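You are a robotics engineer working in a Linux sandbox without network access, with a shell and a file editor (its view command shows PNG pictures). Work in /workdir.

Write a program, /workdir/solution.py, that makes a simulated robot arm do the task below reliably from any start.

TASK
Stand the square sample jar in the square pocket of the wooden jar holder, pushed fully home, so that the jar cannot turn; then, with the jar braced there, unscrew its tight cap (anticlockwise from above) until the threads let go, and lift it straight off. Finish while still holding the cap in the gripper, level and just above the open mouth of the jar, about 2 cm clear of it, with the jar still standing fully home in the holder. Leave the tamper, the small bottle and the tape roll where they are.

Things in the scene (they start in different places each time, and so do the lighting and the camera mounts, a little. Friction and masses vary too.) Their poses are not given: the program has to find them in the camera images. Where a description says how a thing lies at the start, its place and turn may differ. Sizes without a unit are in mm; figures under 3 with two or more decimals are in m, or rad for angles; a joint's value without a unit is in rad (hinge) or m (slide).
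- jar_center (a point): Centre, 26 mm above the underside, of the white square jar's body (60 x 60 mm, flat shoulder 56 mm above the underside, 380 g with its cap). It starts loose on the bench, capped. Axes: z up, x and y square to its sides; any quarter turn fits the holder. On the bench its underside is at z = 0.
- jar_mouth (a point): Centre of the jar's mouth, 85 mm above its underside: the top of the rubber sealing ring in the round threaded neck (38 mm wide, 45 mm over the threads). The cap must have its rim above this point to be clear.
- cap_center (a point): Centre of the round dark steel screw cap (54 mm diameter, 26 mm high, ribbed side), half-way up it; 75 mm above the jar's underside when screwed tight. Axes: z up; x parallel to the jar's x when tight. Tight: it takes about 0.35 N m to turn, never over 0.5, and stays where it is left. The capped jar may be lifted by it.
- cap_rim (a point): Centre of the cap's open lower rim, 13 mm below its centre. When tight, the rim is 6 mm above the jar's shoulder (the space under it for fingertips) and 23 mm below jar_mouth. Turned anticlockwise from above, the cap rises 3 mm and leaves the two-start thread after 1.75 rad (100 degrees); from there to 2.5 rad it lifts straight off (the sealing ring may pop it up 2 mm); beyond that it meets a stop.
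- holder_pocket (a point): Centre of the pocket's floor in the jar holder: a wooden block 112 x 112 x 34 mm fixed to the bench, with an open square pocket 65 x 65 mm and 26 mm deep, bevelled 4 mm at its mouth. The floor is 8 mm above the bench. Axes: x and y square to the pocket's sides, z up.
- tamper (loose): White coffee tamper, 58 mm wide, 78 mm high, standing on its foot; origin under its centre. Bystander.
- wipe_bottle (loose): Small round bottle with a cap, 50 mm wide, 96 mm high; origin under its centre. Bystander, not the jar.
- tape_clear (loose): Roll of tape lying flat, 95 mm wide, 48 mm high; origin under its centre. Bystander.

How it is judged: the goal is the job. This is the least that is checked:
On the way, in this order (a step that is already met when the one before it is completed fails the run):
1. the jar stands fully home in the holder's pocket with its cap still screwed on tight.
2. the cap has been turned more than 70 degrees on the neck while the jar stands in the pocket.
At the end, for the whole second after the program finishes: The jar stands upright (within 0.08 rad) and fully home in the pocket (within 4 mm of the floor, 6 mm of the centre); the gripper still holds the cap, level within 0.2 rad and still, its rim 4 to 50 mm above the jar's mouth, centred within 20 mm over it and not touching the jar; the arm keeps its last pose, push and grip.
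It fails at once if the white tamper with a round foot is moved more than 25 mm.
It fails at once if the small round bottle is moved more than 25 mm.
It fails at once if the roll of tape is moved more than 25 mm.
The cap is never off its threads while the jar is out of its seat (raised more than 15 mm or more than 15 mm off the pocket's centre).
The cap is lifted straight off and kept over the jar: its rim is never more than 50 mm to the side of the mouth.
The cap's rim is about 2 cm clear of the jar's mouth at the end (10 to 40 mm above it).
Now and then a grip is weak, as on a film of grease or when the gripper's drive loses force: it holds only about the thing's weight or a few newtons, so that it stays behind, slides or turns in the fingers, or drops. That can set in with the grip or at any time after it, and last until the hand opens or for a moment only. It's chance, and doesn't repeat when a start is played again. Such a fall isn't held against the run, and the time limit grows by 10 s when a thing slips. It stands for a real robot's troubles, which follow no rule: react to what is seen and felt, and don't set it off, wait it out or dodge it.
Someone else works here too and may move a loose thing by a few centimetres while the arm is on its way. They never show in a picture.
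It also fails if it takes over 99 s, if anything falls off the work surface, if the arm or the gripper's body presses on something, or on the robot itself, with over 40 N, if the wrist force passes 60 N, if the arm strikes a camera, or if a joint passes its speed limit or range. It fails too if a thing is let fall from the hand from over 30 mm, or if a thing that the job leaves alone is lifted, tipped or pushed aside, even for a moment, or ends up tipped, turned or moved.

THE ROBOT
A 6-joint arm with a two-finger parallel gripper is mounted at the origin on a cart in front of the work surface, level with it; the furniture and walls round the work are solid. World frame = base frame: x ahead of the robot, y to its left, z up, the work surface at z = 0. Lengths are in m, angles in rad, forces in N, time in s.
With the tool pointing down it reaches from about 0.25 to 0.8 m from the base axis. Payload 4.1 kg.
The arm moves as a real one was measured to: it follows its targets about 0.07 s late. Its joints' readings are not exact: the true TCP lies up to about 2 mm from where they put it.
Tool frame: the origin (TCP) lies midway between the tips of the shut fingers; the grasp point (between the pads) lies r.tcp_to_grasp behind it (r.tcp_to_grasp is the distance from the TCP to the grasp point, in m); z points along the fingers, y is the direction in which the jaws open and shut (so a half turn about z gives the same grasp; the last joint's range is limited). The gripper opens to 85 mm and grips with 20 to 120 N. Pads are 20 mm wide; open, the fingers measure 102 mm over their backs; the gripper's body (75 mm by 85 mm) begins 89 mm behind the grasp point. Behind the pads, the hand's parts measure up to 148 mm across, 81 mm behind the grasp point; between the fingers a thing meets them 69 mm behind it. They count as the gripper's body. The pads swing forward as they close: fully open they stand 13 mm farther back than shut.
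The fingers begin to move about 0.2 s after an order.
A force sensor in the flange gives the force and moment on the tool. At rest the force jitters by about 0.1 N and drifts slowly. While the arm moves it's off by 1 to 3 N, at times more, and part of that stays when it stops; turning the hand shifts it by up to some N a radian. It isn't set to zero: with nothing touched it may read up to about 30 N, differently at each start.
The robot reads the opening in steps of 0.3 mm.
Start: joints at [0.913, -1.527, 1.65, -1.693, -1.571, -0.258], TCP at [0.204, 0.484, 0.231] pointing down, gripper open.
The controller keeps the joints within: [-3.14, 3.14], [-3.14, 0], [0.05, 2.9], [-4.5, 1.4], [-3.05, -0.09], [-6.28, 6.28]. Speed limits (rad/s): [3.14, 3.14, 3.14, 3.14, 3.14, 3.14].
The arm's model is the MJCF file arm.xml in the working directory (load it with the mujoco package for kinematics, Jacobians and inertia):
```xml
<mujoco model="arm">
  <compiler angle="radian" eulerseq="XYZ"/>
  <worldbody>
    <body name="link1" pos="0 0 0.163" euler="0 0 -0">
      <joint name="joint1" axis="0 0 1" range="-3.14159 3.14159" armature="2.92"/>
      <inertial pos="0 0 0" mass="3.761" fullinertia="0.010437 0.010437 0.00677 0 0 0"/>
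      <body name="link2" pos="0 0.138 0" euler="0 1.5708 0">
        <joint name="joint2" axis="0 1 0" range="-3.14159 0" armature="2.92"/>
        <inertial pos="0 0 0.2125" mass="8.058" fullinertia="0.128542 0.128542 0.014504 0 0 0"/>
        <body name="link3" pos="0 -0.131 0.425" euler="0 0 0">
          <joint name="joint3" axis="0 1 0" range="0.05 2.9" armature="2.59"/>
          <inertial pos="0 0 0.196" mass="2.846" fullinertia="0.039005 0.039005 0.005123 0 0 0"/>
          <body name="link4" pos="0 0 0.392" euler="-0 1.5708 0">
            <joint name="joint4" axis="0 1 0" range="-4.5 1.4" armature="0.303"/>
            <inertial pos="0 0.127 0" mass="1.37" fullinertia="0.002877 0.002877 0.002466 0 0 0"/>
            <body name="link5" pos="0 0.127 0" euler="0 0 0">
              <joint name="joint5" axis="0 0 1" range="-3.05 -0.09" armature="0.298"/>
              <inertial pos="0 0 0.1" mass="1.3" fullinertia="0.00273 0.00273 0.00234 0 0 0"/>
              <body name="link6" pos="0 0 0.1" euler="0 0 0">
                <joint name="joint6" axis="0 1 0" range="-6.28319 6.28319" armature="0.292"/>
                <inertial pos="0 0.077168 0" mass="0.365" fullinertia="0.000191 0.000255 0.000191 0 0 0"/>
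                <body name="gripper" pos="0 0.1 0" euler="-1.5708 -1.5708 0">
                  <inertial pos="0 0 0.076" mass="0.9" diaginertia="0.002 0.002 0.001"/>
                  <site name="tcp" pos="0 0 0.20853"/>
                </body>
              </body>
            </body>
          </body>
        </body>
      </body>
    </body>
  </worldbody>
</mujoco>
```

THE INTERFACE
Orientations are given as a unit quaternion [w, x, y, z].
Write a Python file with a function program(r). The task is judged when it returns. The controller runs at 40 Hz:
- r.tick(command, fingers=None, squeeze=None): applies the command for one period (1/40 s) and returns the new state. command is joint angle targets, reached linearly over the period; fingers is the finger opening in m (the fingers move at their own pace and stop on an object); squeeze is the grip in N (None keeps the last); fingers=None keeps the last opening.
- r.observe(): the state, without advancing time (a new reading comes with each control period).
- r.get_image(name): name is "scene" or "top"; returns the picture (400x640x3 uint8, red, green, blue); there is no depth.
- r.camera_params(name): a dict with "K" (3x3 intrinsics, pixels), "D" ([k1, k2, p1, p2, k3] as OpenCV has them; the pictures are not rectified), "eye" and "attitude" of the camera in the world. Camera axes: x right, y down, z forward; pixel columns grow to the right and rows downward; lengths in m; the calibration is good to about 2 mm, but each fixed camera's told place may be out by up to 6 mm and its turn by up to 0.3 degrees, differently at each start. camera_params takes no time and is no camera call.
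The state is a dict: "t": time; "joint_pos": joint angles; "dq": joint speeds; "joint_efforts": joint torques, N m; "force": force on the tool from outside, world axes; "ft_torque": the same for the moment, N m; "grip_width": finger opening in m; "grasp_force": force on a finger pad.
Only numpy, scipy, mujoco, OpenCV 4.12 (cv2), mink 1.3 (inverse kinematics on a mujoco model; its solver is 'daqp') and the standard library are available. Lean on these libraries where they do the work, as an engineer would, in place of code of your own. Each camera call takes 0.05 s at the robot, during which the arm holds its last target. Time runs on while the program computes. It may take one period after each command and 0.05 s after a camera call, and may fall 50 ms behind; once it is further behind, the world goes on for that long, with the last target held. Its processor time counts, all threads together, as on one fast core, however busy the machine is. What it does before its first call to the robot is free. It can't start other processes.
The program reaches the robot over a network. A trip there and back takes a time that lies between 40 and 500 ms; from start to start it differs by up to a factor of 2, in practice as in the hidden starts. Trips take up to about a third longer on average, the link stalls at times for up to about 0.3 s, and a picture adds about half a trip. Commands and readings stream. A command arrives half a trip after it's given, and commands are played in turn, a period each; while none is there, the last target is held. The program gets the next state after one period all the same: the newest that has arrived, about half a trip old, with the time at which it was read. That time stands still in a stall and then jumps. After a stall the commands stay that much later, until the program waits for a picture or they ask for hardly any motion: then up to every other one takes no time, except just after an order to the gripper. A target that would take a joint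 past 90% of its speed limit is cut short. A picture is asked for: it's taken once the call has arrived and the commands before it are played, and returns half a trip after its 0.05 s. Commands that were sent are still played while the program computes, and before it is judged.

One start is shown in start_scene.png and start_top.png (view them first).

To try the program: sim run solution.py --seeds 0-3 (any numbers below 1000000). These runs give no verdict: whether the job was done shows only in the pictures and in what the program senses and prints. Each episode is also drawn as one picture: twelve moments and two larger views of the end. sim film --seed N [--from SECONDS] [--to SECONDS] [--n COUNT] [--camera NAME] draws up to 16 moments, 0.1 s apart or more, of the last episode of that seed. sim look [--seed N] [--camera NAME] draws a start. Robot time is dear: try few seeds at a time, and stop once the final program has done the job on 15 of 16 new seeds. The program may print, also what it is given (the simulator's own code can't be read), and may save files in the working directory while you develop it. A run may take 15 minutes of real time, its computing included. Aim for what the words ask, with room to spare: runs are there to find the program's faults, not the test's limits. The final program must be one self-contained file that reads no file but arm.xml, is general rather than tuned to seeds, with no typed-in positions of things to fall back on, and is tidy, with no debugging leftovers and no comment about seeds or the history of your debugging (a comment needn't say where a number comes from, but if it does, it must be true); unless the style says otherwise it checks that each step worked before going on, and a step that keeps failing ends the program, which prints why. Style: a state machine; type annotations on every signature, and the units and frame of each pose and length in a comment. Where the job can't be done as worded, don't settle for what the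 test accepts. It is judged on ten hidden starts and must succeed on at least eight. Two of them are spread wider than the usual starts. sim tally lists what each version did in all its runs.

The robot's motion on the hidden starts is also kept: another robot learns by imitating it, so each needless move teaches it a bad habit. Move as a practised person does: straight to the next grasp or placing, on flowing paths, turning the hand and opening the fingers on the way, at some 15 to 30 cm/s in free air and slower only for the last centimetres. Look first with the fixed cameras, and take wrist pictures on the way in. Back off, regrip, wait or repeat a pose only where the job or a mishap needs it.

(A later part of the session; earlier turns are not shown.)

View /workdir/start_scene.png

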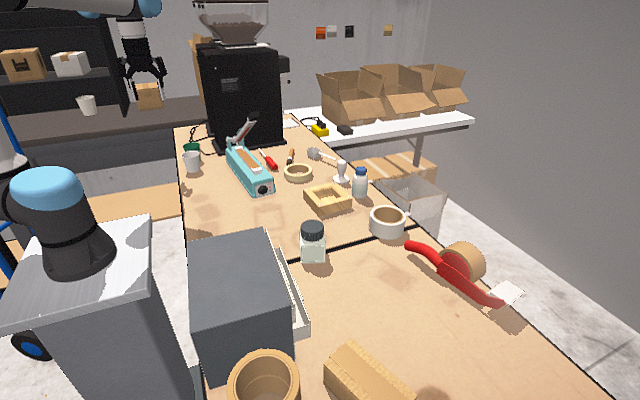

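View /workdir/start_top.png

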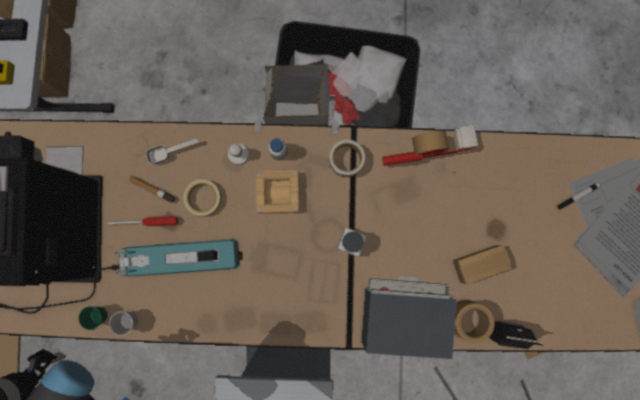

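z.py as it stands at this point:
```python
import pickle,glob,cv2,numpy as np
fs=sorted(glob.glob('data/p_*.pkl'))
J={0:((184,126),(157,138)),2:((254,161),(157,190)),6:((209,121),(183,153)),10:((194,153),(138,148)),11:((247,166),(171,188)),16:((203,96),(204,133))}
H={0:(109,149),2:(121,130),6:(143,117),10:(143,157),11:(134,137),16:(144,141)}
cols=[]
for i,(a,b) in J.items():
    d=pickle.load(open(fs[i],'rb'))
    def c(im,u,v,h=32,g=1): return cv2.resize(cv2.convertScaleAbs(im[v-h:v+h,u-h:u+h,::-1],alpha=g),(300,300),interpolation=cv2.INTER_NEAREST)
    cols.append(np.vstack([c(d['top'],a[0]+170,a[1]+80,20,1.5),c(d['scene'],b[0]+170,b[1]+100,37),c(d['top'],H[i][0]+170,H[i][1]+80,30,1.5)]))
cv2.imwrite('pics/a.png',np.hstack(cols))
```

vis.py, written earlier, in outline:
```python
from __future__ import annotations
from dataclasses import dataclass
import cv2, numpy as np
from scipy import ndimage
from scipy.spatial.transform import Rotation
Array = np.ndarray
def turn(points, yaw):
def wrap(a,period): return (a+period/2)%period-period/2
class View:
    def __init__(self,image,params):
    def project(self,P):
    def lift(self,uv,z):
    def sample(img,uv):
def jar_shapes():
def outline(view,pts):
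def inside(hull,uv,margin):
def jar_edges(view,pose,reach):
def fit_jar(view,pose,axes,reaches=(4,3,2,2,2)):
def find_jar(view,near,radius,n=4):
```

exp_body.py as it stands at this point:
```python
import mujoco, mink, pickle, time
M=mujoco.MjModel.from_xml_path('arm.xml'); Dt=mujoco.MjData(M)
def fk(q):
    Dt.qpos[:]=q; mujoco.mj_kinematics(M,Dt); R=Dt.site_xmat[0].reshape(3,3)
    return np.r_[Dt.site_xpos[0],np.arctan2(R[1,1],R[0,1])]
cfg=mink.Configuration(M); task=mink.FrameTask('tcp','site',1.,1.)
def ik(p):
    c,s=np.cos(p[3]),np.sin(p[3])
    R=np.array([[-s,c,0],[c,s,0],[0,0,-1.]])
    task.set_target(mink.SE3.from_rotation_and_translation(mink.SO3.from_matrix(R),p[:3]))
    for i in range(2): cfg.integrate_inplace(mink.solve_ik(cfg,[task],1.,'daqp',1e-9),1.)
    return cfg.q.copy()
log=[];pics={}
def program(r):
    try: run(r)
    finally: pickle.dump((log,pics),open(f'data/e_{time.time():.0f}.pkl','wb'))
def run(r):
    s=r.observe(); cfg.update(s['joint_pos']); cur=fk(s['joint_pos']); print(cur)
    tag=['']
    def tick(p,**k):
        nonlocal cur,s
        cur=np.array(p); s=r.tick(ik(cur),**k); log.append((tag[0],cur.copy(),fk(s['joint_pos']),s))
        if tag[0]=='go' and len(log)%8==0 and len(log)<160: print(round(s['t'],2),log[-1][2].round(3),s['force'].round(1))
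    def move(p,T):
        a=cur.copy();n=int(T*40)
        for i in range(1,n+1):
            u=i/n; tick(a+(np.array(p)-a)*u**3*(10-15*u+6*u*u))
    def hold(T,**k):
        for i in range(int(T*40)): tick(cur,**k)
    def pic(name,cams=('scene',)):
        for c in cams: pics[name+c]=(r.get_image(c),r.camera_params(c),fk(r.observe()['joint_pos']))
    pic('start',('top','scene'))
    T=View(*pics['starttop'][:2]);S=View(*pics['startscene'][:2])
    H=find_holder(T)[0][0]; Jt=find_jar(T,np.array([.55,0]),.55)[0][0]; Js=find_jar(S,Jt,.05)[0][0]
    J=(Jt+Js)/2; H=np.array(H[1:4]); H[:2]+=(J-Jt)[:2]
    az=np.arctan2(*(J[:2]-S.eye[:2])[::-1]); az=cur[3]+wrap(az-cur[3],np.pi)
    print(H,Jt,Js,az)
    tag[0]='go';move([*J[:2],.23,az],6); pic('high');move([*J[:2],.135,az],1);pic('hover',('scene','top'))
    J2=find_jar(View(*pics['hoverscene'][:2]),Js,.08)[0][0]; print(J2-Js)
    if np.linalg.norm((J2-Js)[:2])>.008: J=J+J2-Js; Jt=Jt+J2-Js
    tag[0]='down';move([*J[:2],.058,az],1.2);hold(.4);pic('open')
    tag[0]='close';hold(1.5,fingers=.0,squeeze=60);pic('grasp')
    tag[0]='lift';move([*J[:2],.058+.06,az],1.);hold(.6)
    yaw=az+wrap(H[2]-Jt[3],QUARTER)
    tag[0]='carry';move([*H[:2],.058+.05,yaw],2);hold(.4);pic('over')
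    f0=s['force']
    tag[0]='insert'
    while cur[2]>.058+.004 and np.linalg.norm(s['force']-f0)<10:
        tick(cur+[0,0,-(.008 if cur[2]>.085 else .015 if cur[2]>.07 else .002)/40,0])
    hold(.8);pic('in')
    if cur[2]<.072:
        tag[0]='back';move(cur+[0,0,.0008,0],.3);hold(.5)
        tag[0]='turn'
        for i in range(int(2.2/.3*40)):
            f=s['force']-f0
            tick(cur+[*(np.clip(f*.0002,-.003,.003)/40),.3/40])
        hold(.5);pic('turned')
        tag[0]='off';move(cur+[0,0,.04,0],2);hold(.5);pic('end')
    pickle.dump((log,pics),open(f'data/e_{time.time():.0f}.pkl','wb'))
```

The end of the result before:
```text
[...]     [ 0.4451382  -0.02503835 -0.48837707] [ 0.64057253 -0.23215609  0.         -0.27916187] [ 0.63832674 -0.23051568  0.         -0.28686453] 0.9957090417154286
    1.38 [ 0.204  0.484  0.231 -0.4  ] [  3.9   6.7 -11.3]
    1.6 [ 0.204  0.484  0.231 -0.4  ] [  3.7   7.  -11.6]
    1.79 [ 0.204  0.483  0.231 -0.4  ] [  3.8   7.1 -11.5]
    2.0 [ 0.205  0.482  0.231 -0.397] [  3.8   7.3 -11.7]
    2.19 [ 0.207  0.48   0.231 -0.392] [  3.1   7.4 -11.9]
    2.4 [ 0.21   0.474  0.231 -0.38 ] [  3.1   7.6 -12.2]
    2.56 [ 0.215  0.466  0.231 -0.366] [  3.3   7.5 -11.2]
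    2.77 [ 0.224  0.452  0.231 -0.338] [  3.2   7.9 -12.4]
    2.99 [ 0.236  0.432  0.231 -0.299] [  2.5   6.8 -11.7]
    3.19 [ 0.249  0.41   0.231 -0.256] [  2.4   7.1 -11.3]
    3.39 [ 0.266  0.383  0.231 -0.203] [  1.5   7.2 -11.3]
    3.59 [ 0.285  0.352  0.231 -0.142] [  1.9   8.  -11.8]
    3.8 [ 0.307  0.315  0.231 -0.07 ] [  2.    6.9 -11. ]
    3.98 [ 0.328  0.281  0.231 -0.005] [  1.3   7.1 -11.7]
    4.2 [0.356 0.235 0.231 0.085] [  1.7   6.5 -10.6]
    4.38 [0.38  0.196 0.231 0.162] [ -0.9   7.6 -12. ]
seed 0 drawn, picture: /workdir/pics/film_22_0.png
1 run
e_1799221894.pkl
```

```bash
cd /workdir; cat > z.py <<'E'
import pickle,glob,cv2,numpy as np
log,pics=pickle.load(open(sorted(glob.glob('data/e_*'))[-1],'rb'))
for l in log[-6:]: print(l[3]['t'],l[1].round(3),l[2].round(3),l[3]['force'].round(1))
a=cv2.resize(pics['starttop'][0][150:375,80:480,::-1],None,fx=4,fy=4,interpolation=cv2.INTER_CUBIC)
b=cv2.resize(pics['startscene'][0][90:340,120:520,::-1],None,fx=4,fy=4,interpolation=cv2.INTER_CUBIC)
cv2.imwrite('pics/a.png',cv2.convertScaleAbs(a,alpha=1.4));cv2.imwrite('pics/b.png',b)
E
python z.py
```

View /workdir/pics/a.png

View /workdir/pics/b.png

```text
4.375 [0.446 0.087 0.231 0.374] [0.379 0.198 0.231 0.159] [ -0.    8.1 -11.3]
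4.3833 [0.449 0.082 0.231 0.385] [0.38  0.196 0.231 0.162] [ -0.9   7.6 -12. ]
4.3917 [0.452 0.076 0.23  0.396] [0.381 0.194 0.231 0.166] [ -0.    7.9 -11.9]
4.4167 [0.456 0.071 0.23  0.406] [0.384 0.188 0.231 0.177] [ -0.3   7.6 -11.4]
4.4417 [0.459 0.065 0.23  0.417] [0.387 0.183 0.231 0.187] [  0.6   6.3 -11.7]
4.4917 [0.462 0.06  0.23  0.428] [0.394 0.172 0.231 0.209] [  0.8   7.4 -12. ]
```

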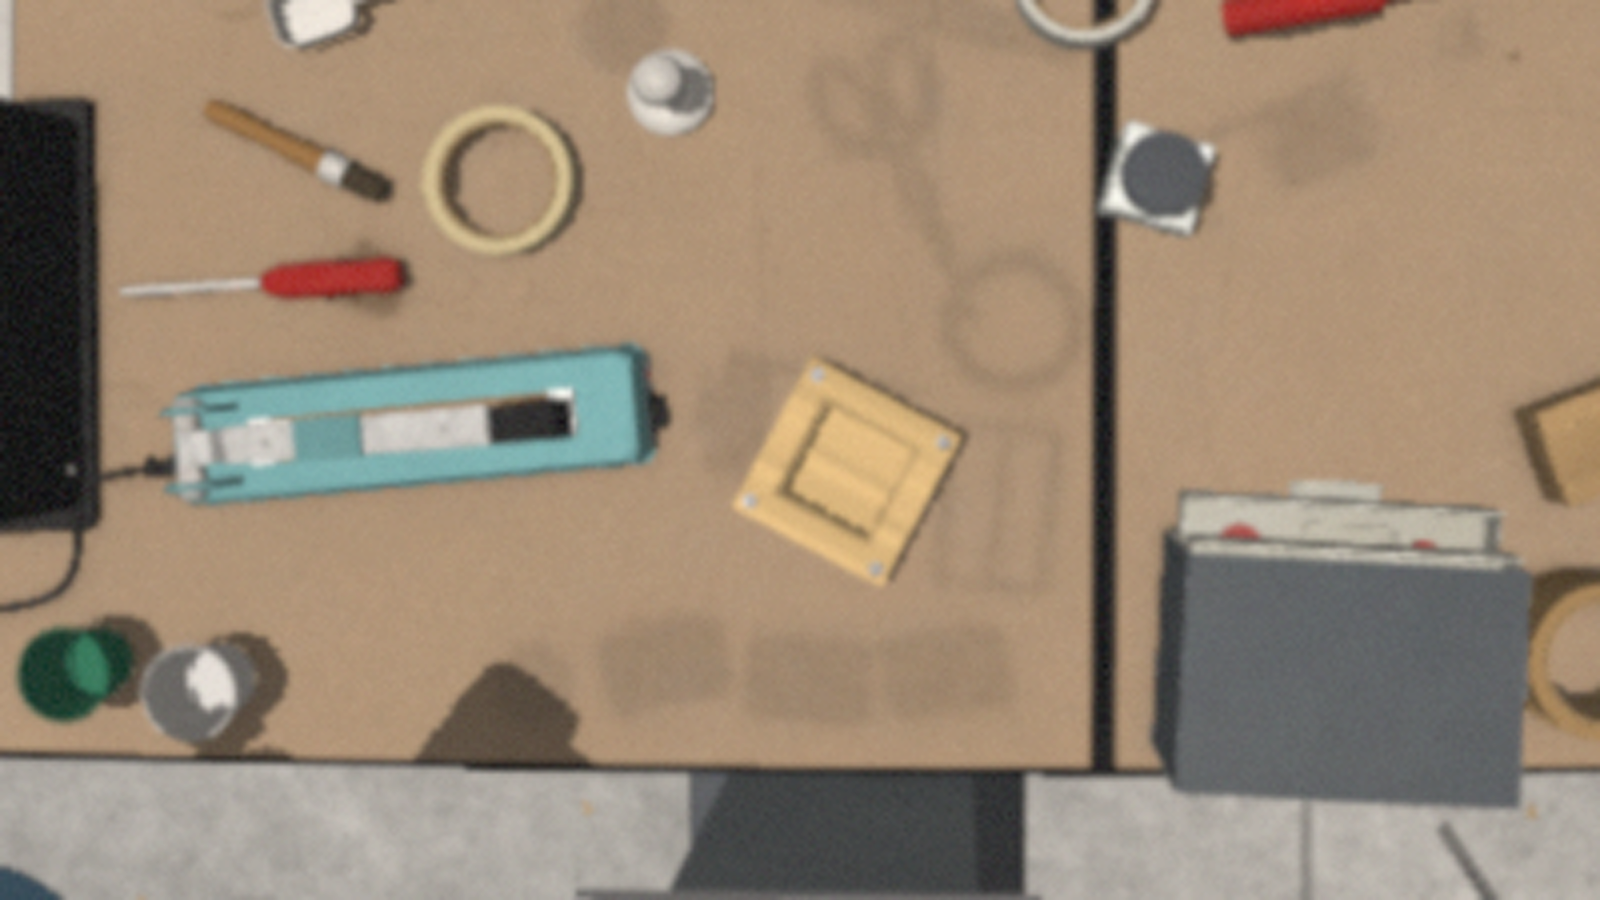

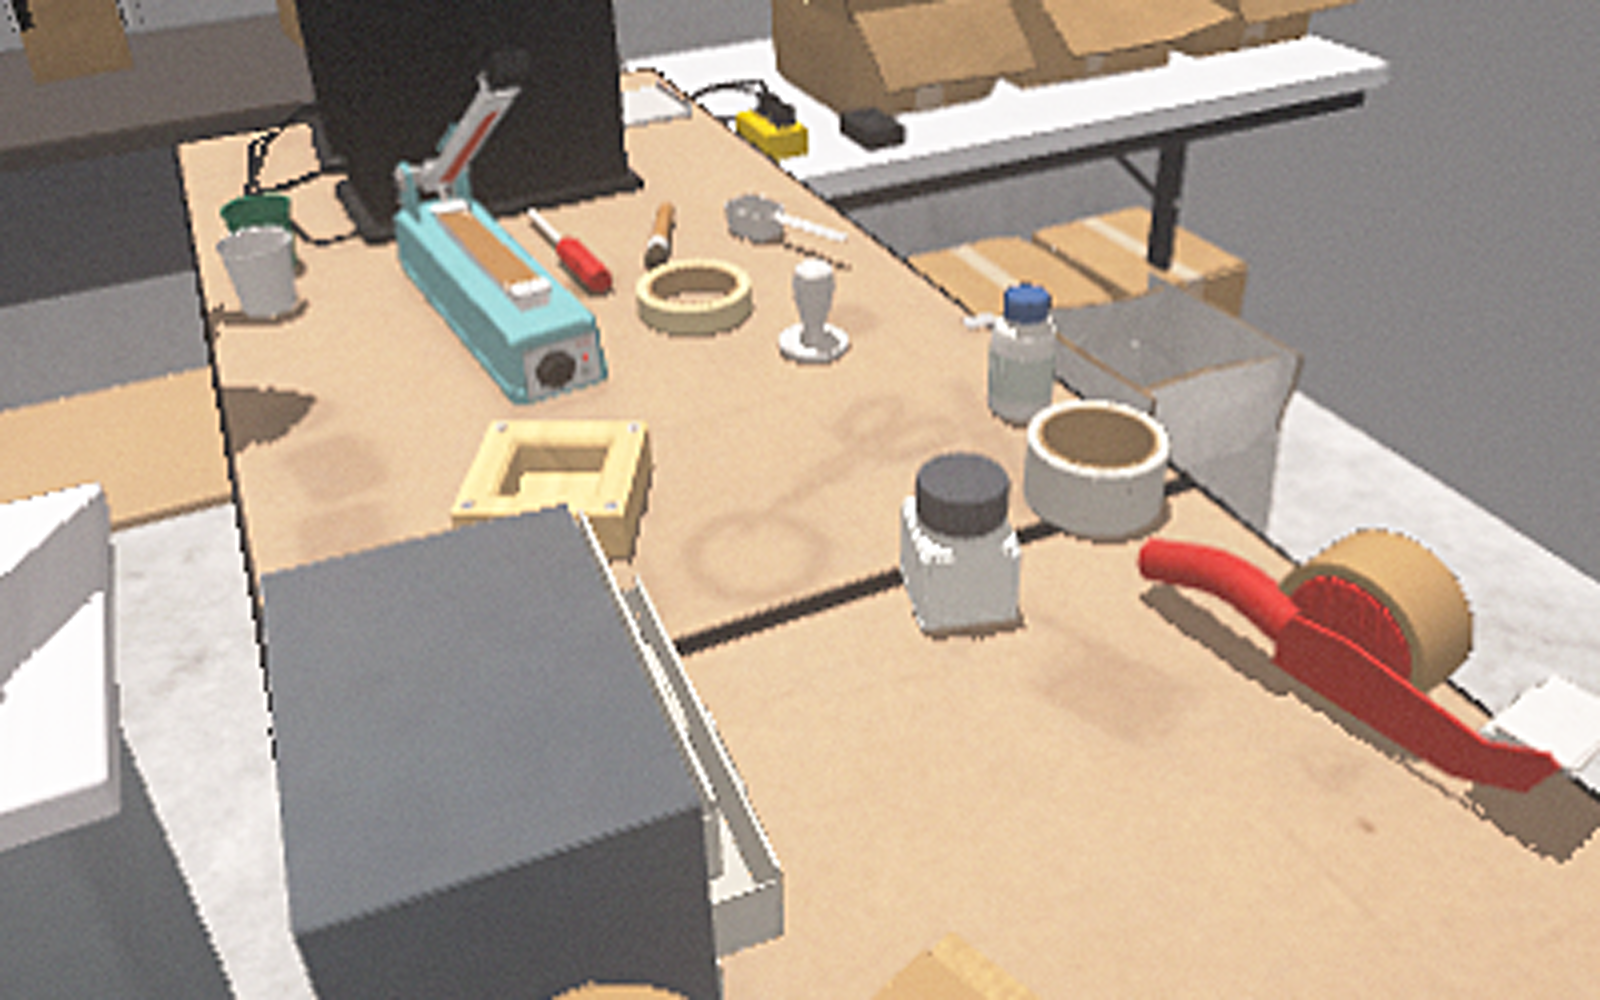

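```bash
cd /workdir; cat > z.py <<'E'
import pickle,glob
from vis import *
log,pics=pickle.load(open(sorted(glob.glob('data/e_*'))[-1],'rb'))
T=View(*pics['starttop'][:2]);S=View(*pics['startscene'][:2])
def tri(n,a,b):
    a=np.array(a)/4+[80,150]-.4;b=np.array(b)/4+[120,90]-.4
    zs=np.arange(0,.4,.001)
    d=[np.linalg.norm(S.project(T.lift(a,z))-b) for z in zs];z=zs[np.argmin(d)]
    print(n,T.lift(a,z).round(3),min(d))
tri('lever',(570,415),(512,55))
tri('box fl',(1185,552),(565,510))
tri('box fr',(1525,570),(700,800))
tri('drawer l',(1182,492),(638,580))
tri('drawer r',(1500,510),(780,880))
tri('redhandle',(1225,15),(1145,555))
E
python z.py
```

```text
lever [[0.492 0.113 0.277]] 2.4471085961844112
box fl [[ 0.405 -0.237  0.148]] 1.8829148681618708
box fr [[ 0.394 -0.444  0.15 ]] 1.4473304712107027
drawer l [[ 0.438 -0.241  0.094]] 1.976020149004488
drawer r [[ 0.425 -0.445  0.088]] 2.107723020564406
redhandle [[ 0.752 -0.279  0.025]] 2.837729820409244
```

```bash
cd /workdir; python - <<'E'
s=open('exp_body.py').read()
s=s.replace("move([*J[:2],.23,az],6); pic('high')","move(cur+[0,0,.11,0],.8);move([*J[:2],.34,az],4.5);move([*J[:2],.2,az],1.); pic('high')")
s=s.replace("\n        if tag[0]=='go' and len(log)%8==0 and len(log)<160: print(round(s['t'],2),log[-1][2].round(3),s['force'].round(1))","")
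open('exp_body.py','w').write(s)
E
cat vis.py exp_body.py > exp.py; sim run exp.py --seeds 0
cat > plot.py <<'E'
import pickle,glob,sys,cv2,numpy as np
def plot(log,out,t0=0,t1=1e9):
    log=[l for l in log if t0<=l[3]['t']<=t1]
    t=np.array([l[3]['t'] for l in log]);F=np.array([l[3]['force'] for l in log]);Mo=np.array([l[3]['ft_torque'] for l in log]);P=np.array([l[2] for l in log])
    W=1700;rows=[('F',F-F[0]),('M',Mo-Mo[0]),('z mm',P[:,2:3]*1e3),('xy-end mm',np.clip((P[:,:2]-P[-1,:2])*1e3,-10,10)),('yaw',np.unwrap(P[:,3])[:,None]),('w mm',np.array([[l[3]['grip_width']*1e3] for l in log]).clip(45,62)),('gf',np.array([[l[3]['grasp_force']] for l in log]))]
    ims=[];X=((t-t[0])/(t[-1]-t[0])*(W-70)+60).astype(int)
    for n,Y in rows:
        h=260 if n in 'FM' else 110
        im=np.full((h,W,3),255,np.uint8);lo,hi=Y.min(),Y.max()+1e-9
        for v in np.linspace(lo,hi,5):
            y=int(h-10-(v-lo)/(hi-lo)*(h-20));cv2.line(im,(60,y),(W,y),(225,)*3);cv2.putText(im,f'{v:.3g}',(0,y+4),0,.4,(0,0,0))
        for i in range(len(log)):
            if i==0 or log[i][0]!=log[i-1][0]: cv2.line(im,(X[i],0),(X[i],h),(180,)*3);cv2.putText(im,f'{log[i][0]} {t[i]:.1f}' if n=='F' else '',(X[i],12+12*(i%3)),0,.4,(0,0,0))
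        for k in range(Y.shape[1]): cv2.polylines(im,[np.c_[X,h-10-(Y[:,k]-lo)/(hi-lo)*(h-20)].astype(np.int32)],False,[(0,0,255),(0,160,0),(255,0,0)][k])
        cv2.putText(im,n,(W-100,20),0,.5,(0,0,0));ims.append(im)
    cv2.imwrite(out,np.vstack(ims))
if __name__=='__main__':
    f=sys.argv[1] if sys.argv[1]!='-' else sorted(glob.glob('data/e_*'))[-1]
    plot(pickle.load(open(f,'rb'))[0],'pics/a.png',*map(float,sys.argv[2:]))
E
python plot.py -
cat > z.py <<'E'
import pickle,glob,cv2,numpy as np
log,pics=pickle.load(open(sorted(glob.glob('data/e_*'))[-1],'rb'))
L=[cv2.resize(v[0][20:270,200:420,::-1],None,fx=2,fy=2,interpolation=cv2.INTER_CUBIC) for k,v in pics.items() if 'scene' in k and 'start' not in k]
print(pics.keys())
while len(L)<8:L.append(L[0]*0)
cv2.imwrite('pics/b.png',np.vstack([np.hstack(L[:4]),np.hstack(L[4:8])]))
E
python z.py
```

View /workdir/pics/a.png

View /workdir/pics/b.png

```text
seed 0: ran (25.03 s, 0.15 s of it while the program computed)
  peaks (forces smoothed over 0.04 s; joint_speed as a share of its limit): {'wrist_N': 21.04, 'joint_speed': 0.43}
  printed:
    [ 0.20434128  0.48358428  0.23114848 -0.39978465]
    [ 0.4451382  -0.02503835 -0.48837707] [ 0.64057253 -0.23215609  0.         -0.27916187] [ 0.63832674 -0.23051568  0.         -0.28686453] 0.9957090417154286
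    [0.00018117 0.00019631 0.         0.00522112]
seed 0 drawn, picture: /workdir/pics/film_23_0.png
1 run
dict_keys(['starttop', 'startscene', 'highscene', 'hoverscene', 'hovertop', 'openscene', 'graspscene', 'overscene', 'inscene'])
```

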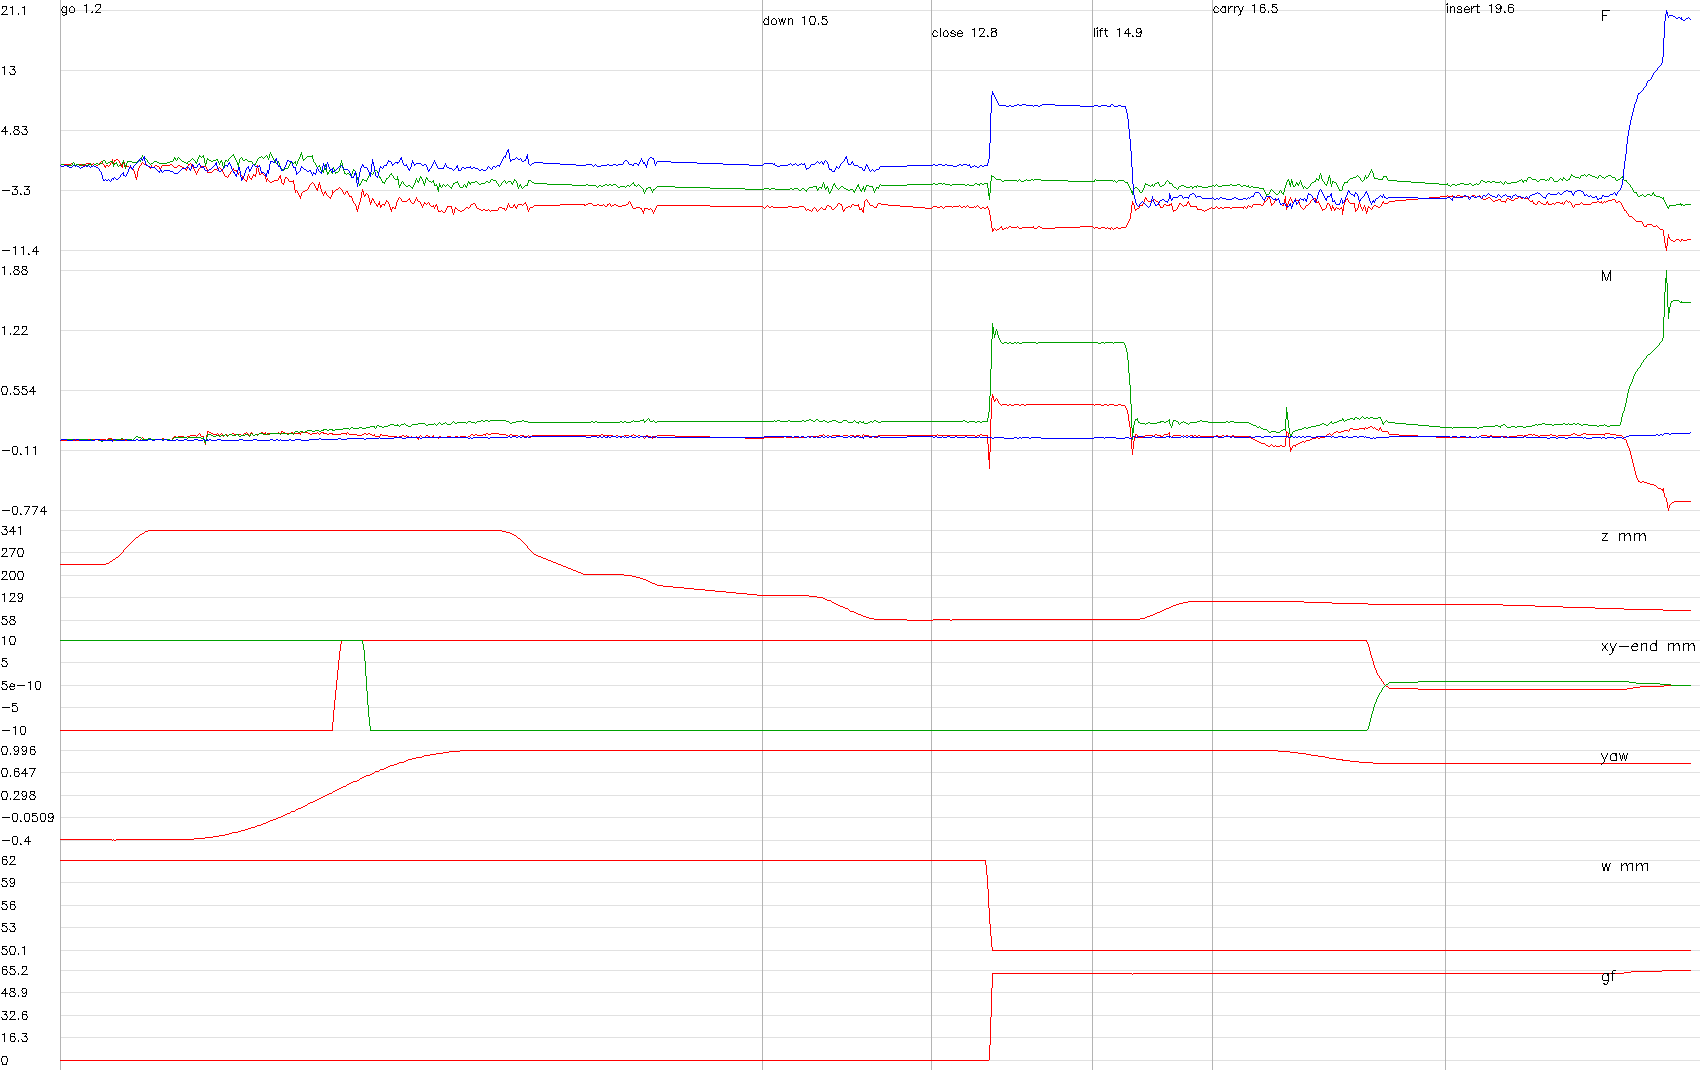

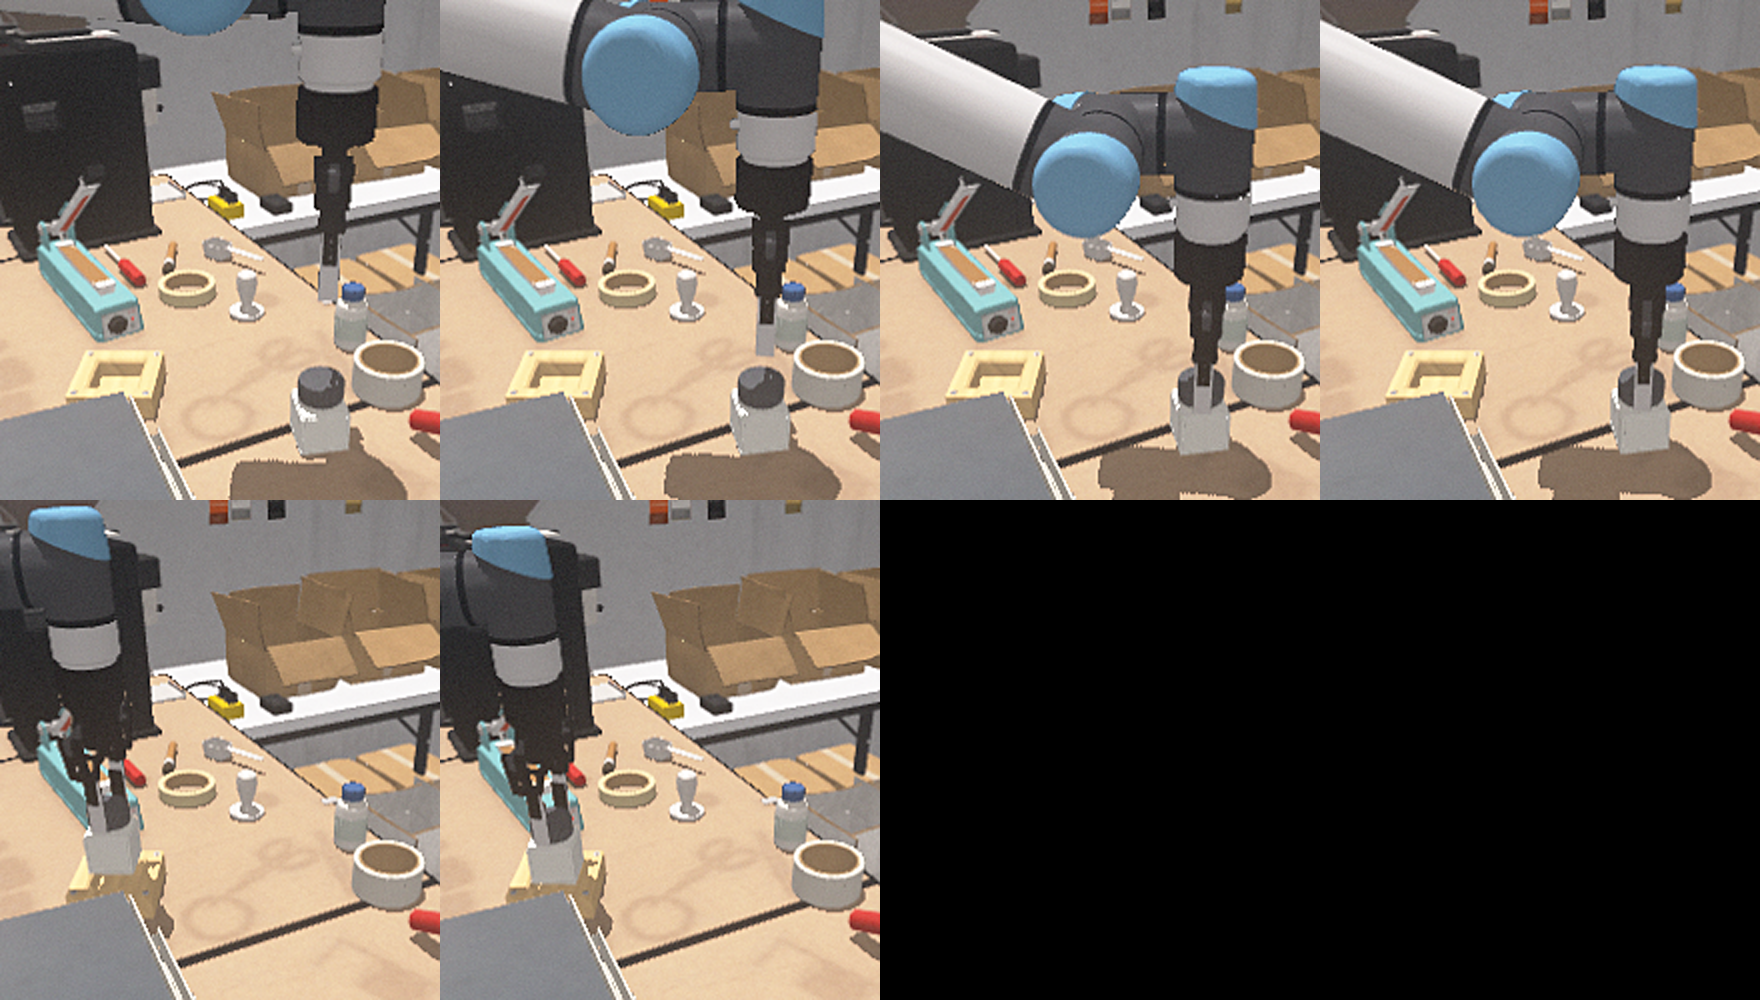

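```bash
cd /workdir; cat > z.py <<'E'
import pickle,glob
from vis import *
np.set_printoptions(precision=4,suppress=True,linewidth=200)
log,pics=pickle.load(open(sorted(glob.glob('data/e_*'))[-1],'rb'))
L=[]
for k in ('hover','open','grasp','over','in'):
    im,p,tcp=pics[k+'scene'];S=View(im,p)
    d=tcp[:2]-S.eye[:2];d/=np.linalg.norm(d);lat=np.array([d[1],-d[0],0])
    z,l=np.mgrid[.36:-.04:-.0005,-.08:.08:.0005]
    P=np.r_[tcp[:2],0]+l[...,None]*lat+z[...,None]*[0,0,1.]
    o=cv2.remap(im,S.project(P).astype(np.float32),None,cv2.INTER_CUBIC)[:,:,::-1].copy()
    o=(255*(o/255.)**.7).astype(np.uint8)
    o[::4,160]=(0,0,255);o[int((.36-tcp[2])/.0005),::4]=(0,0,255)
    L.append(o)
    J=fit_jar(S,[.638,-.23,0,-.28] if k not in('over','in') else [*tcp[:2],tcp[2]-.058,-.488],LEVEL,(4,4,3,2,2,2))
    print(k,tcp,J,(J[0][:2]-tcp[:2])@d,(J[0][:2]-tcp[:2])@lat[:2])
cv2.imwrite('pics/b.png',np.hstack(L))
for l in log[-90::4]: print(round(l[3]['t'],2),l[1]*1e3,l[2]*1e3,l[3]['force'].round(1),l[3]['ft_torque'].round(2))
E
python z.py
```

View /workdir/pics/b.png

```text
hover [ 0.6394 -0.2313  0.135   0.9957] (array([ 0.6385, -0.2303,  0.    , -0.282 ]), np.float64(0.6339555835271891), np.float64(0.8867711225769014)) 0.0003729014912236114 -0.001337603458800655
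open [ 0.6395 -0.2313  0.058   0.9957] (array([ 0.6381, -0.231 ,  0.    , -0.2883]), np.float64(0.5148466735958053), np.float64(0.9234950133833699)) -0.00047066907546507717 -0.0013175793255208973
grasp [ 0.6397 -0.2315  0.0588  0.9957] (array([ 0.6391, -0.2296,  0.    , -0.2817]), np.float64(0.4992413750097849), np.float64(0.9483713482036833)) 0.0013171917896397946 -0.0014763390650056828
over [ 0.4449 -0.0249  0.1077  0.7865] (array([ 0.445 , -0.0184,  0.0497, -0.5013]), np.float64(0.44304654661323456), np.float64(0.8460504363027944)) 0.006474498633395631 -0.00120059202859816
in [ 0.4459 -0.0258  0.0892  0.7863] (array([ 0.4474, -0.0152,  0.0312, -0.5141]), np.float64(0.5102233145318257), np.float64(0.911685920710154)) 0.01069717933966999 -0.0007730536181405976
20.66 [445.1382 -25.0383  99.4    786.4938] [444.8924 -24.946  103.0896 786.4875] [ -0.8   4.7 -15.7] [ 0.21 -0.08 -0.04]
20.76 [445.1382 -25.0383  98.6    786.4938] [444.8904 -24.9452 102.2849 786.4875] [ -1.1   4.8 -15.2] [ 0.21 -0.05 -0.05]
20.84 [445.1382 -25.0383  97.8    786.4938] [444.8944 -24.9467 101.6218 786.4995] [ -1.3   4.5 -15. ] [ 0.2  -0.05 -0.04]
20.96 [445.1382 -25.0383  97.     786.4938] [444.8898 -24.945  100.684  786.4875] [ -1.3   4.8 -15.2] [ 0.21 -0.05 -0.05]
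21.06 [445.1382 -25.0383  96.2    786.4938] [444.8878 -24.9442  99.8864 786.4995] [ -1.6   4.6 -15.2] [ 0.21 -0.04 -0.05]
21.16 [445.1382 -25.0383  95.4    786.4938] [444.8923 -24.9459  99.091  786.4995] [ -1.4   4.7 -15.1] [ 0.21 -0.04 -0.05]
21.26 [445.1382 -25.0383  94.6    786.4938] [444.8943 -24.9467  98.291  786.4995] [ -1.3   4.8 -14.8] [ 0.21 -0.04 -0.05]
21.37 [445.1382 -25.0383  93.8    786.4938] [444.8932 -24.9463  97.4225 786.4875] [ -1.7   5.1 -14.6] [ 0.22 -0.04 -0.04]
21.46 [445.1382 -25.0383  93.     786.4938] [444.8873 -24.944   96.6873 786.4995] [ -1.6   5.5 -15.4] [ 0.23 -0.04 -0.05]
21.53 [445.1382 -25.0383  92.2    786.4938] [444.8899 -24.945   96.0929 786.4995] [ -1.7   5.4 -15.3] [ 0.22 -0.05 -0.05]
21.66 [445.1382 -25.0383  91.4    786.4938] [444.8895 -24.9449  95.089  786.4875] [ -1.4   5.3 -15.8] [ 0.22 -0.06 -0.05]
21.74 [445.1382 -25.0383  90.6    786.4938] [444.8881 -24.9444  94.4206 786.4875] [ -1.3   5.1 -15.4] [ 0.23 -0.06 -0.05]
21.85 [445.1382 -25.0383  89.8    786.4938] [444.8871 -24.944   93.5557 786.4995] [ -0.9   5.1 -14.9] [ 0.23 -0.05 -0.05]
21.96 [445.1382 -25.0383  89.     786.4938] [444.8862 -24.9476  92.6927 786.4995] [ -1.8   5.2 -13.7] [ 0.2   0.06 -0.05]
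22.06 [445.1382 -25.0383  88.2    786.4938] [445.1778 -25.1296  92.2459 786.4753] [-3.2  4.1 -6.1] [ 0.05  0.37 -0.03]
22.15 [445.1382 -25.0383  88.     786.4938] [445.4159 -25.3435  91.8449 786.4151] [-3.9  3.  -2.4] [-0.24  0.54 -0.02]
22.25 [445.1382 -25.0383  88.     786.4938] [445.5443 -25.4708  91.2451 786.343 ] [-4.6  2.5 -0.7] [-0.3   0.67 -0.03]
22.37 [445.1382 -25.0383  88.     786.4938] [445.6116 -25.523   90.4201 786.3189] [-4.6  3.   1.2] [-0.34  0.77 -0.02]
22.47 [445.1382 -25.0383  88.     786.4938] [445.6644 -25.5682  89.7037 786.3189] [-5.   2.4  2.3] [-0.37  0.86 -0.02]
22.55 [445.1382 -25.0383  88.     786.4938] [445.7831 -25.7008  89.254  786.2945] [-7.8  1.4  9.8] [-0.48  1.66  0.  ]
22.66 [445.1382 -25.0383  88.     786.4938] [445.9178 -25.788   89.1965 786.2585] [-6.6  1.3  8.9] [-0.52  1.32  0.  ]
22.74 [445.1382 -25.0383  88.     786.4938] [445.9221 -25.7856  89.2038 786.2586] [-6.5  1.2  8.8] [-0.52  1.31 -0.  ]
22.83 [445.1382 -25.0383  88.     786.4938] [445.9221 -25.7856  89.2038 786.2586] [-6.4  1.4  8.9] [-0.52  1.3   0.  ]
```

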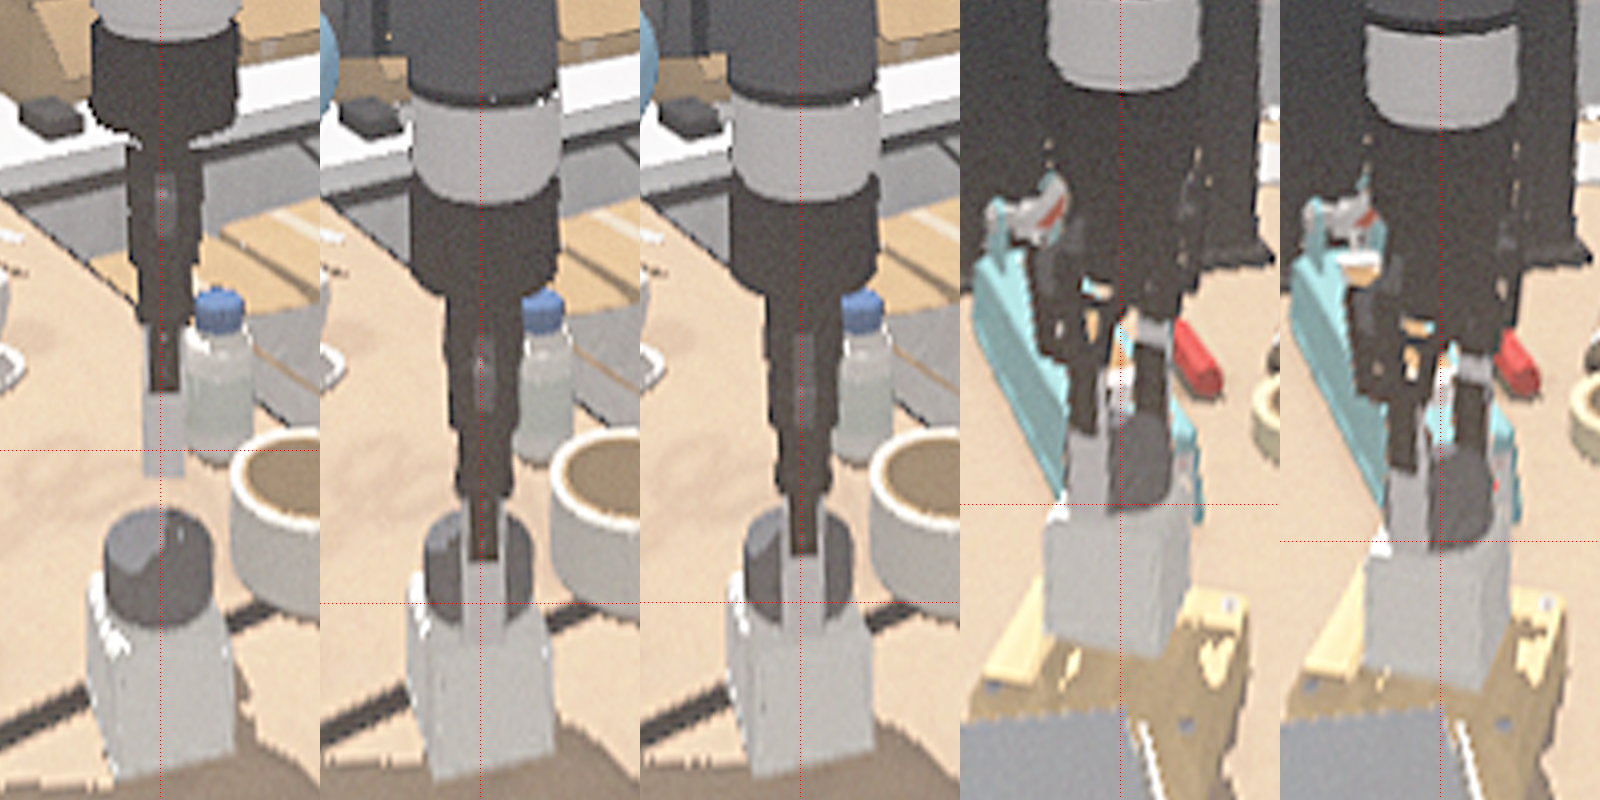

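```bash
cd /workdir; cat > dbg.py <<'E'
import cv2,numpy as np
def crop(view,im,center,pts,h=36,s=8,alpha=1):
    u,v=np.round(view.project(np.array(center,float))).astype(int)
    o=cv2.resize(cv2.convertScaleAbs(cv2.getRectSubPix(im,(2*h+1,2*h+1),(float(u),float(v)))[:,:,::-1].copy(),alpha=alpha),None,fx=s,fy=s,interpolation=cv2.INTER_NEAREST)
    for P,c in pts:
        for p in view.project(np.array(P)): cv2.circle(o,tuple(np.round((p-[u-h,v-h]+.5)*s-.5).astype(int)),1,c,-1)
    return o
E
cat > z.py <<'E'
import pickle,glob
from vis import *
from dbg import *
np.set_printoptions(precision=4,suppress=True,linewidth=200)
log,pics=pickle.load(open(sorted(glob.glob('data/e_*'))[-1],'rb'))
L=[]
def sq(h,z): 
    c=SQUARE*h;t=np.linspace(0,1,20)[:,None]
    return np.vstack([np.c_[c[i]*(1-t)+c[(i+1)%4]*t,np.full(20,z)] for i in range(4)])
T=View(*pics['starttop'][:2]);H=find_holder(T)[0][0];print(H)
for k in ('start','hover','open','grasp','over','in'):
    im,p,tcp=pics[k+'scene'];S=View(im,p)
    J=fit_jar(S,[.638,-.23,0,-.28] if k not in('over','in') else [*tcp[:2],tcp[2]-.058,-.488],LEVEL,(4,4,3,2,2,2))[0]
    P=jar_edges(S,J,2)[0]
    hp=turn(np.vstack([sq(.056,.034),sq(.0365,.034),np.c_[SQUARE*.047,[.034]*4]]),H[3])+[H[1],H[2],0]
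    L.append(crop(S,im,J[:3]+[0,0,.03] if k!='start' else [H[1],H[2],.03],[(P,(0,0,255)),(hp,(255,0,0))]))
cv2.imwrite('pics/b.png',np.vstack([np.hstack(L[:3]),np.hstack(L[3:])]))
E
python z.py
```

View /workdir/pics/b.png

```text
(np.float64(0.2396935671567917), np.float64(0.4462610935043777), np.float64(-0.025858553961530598), np.float64(-0.4883770660105542), np.float64(0.047067830765867166), np.float64(0.0001451265402688947))
```

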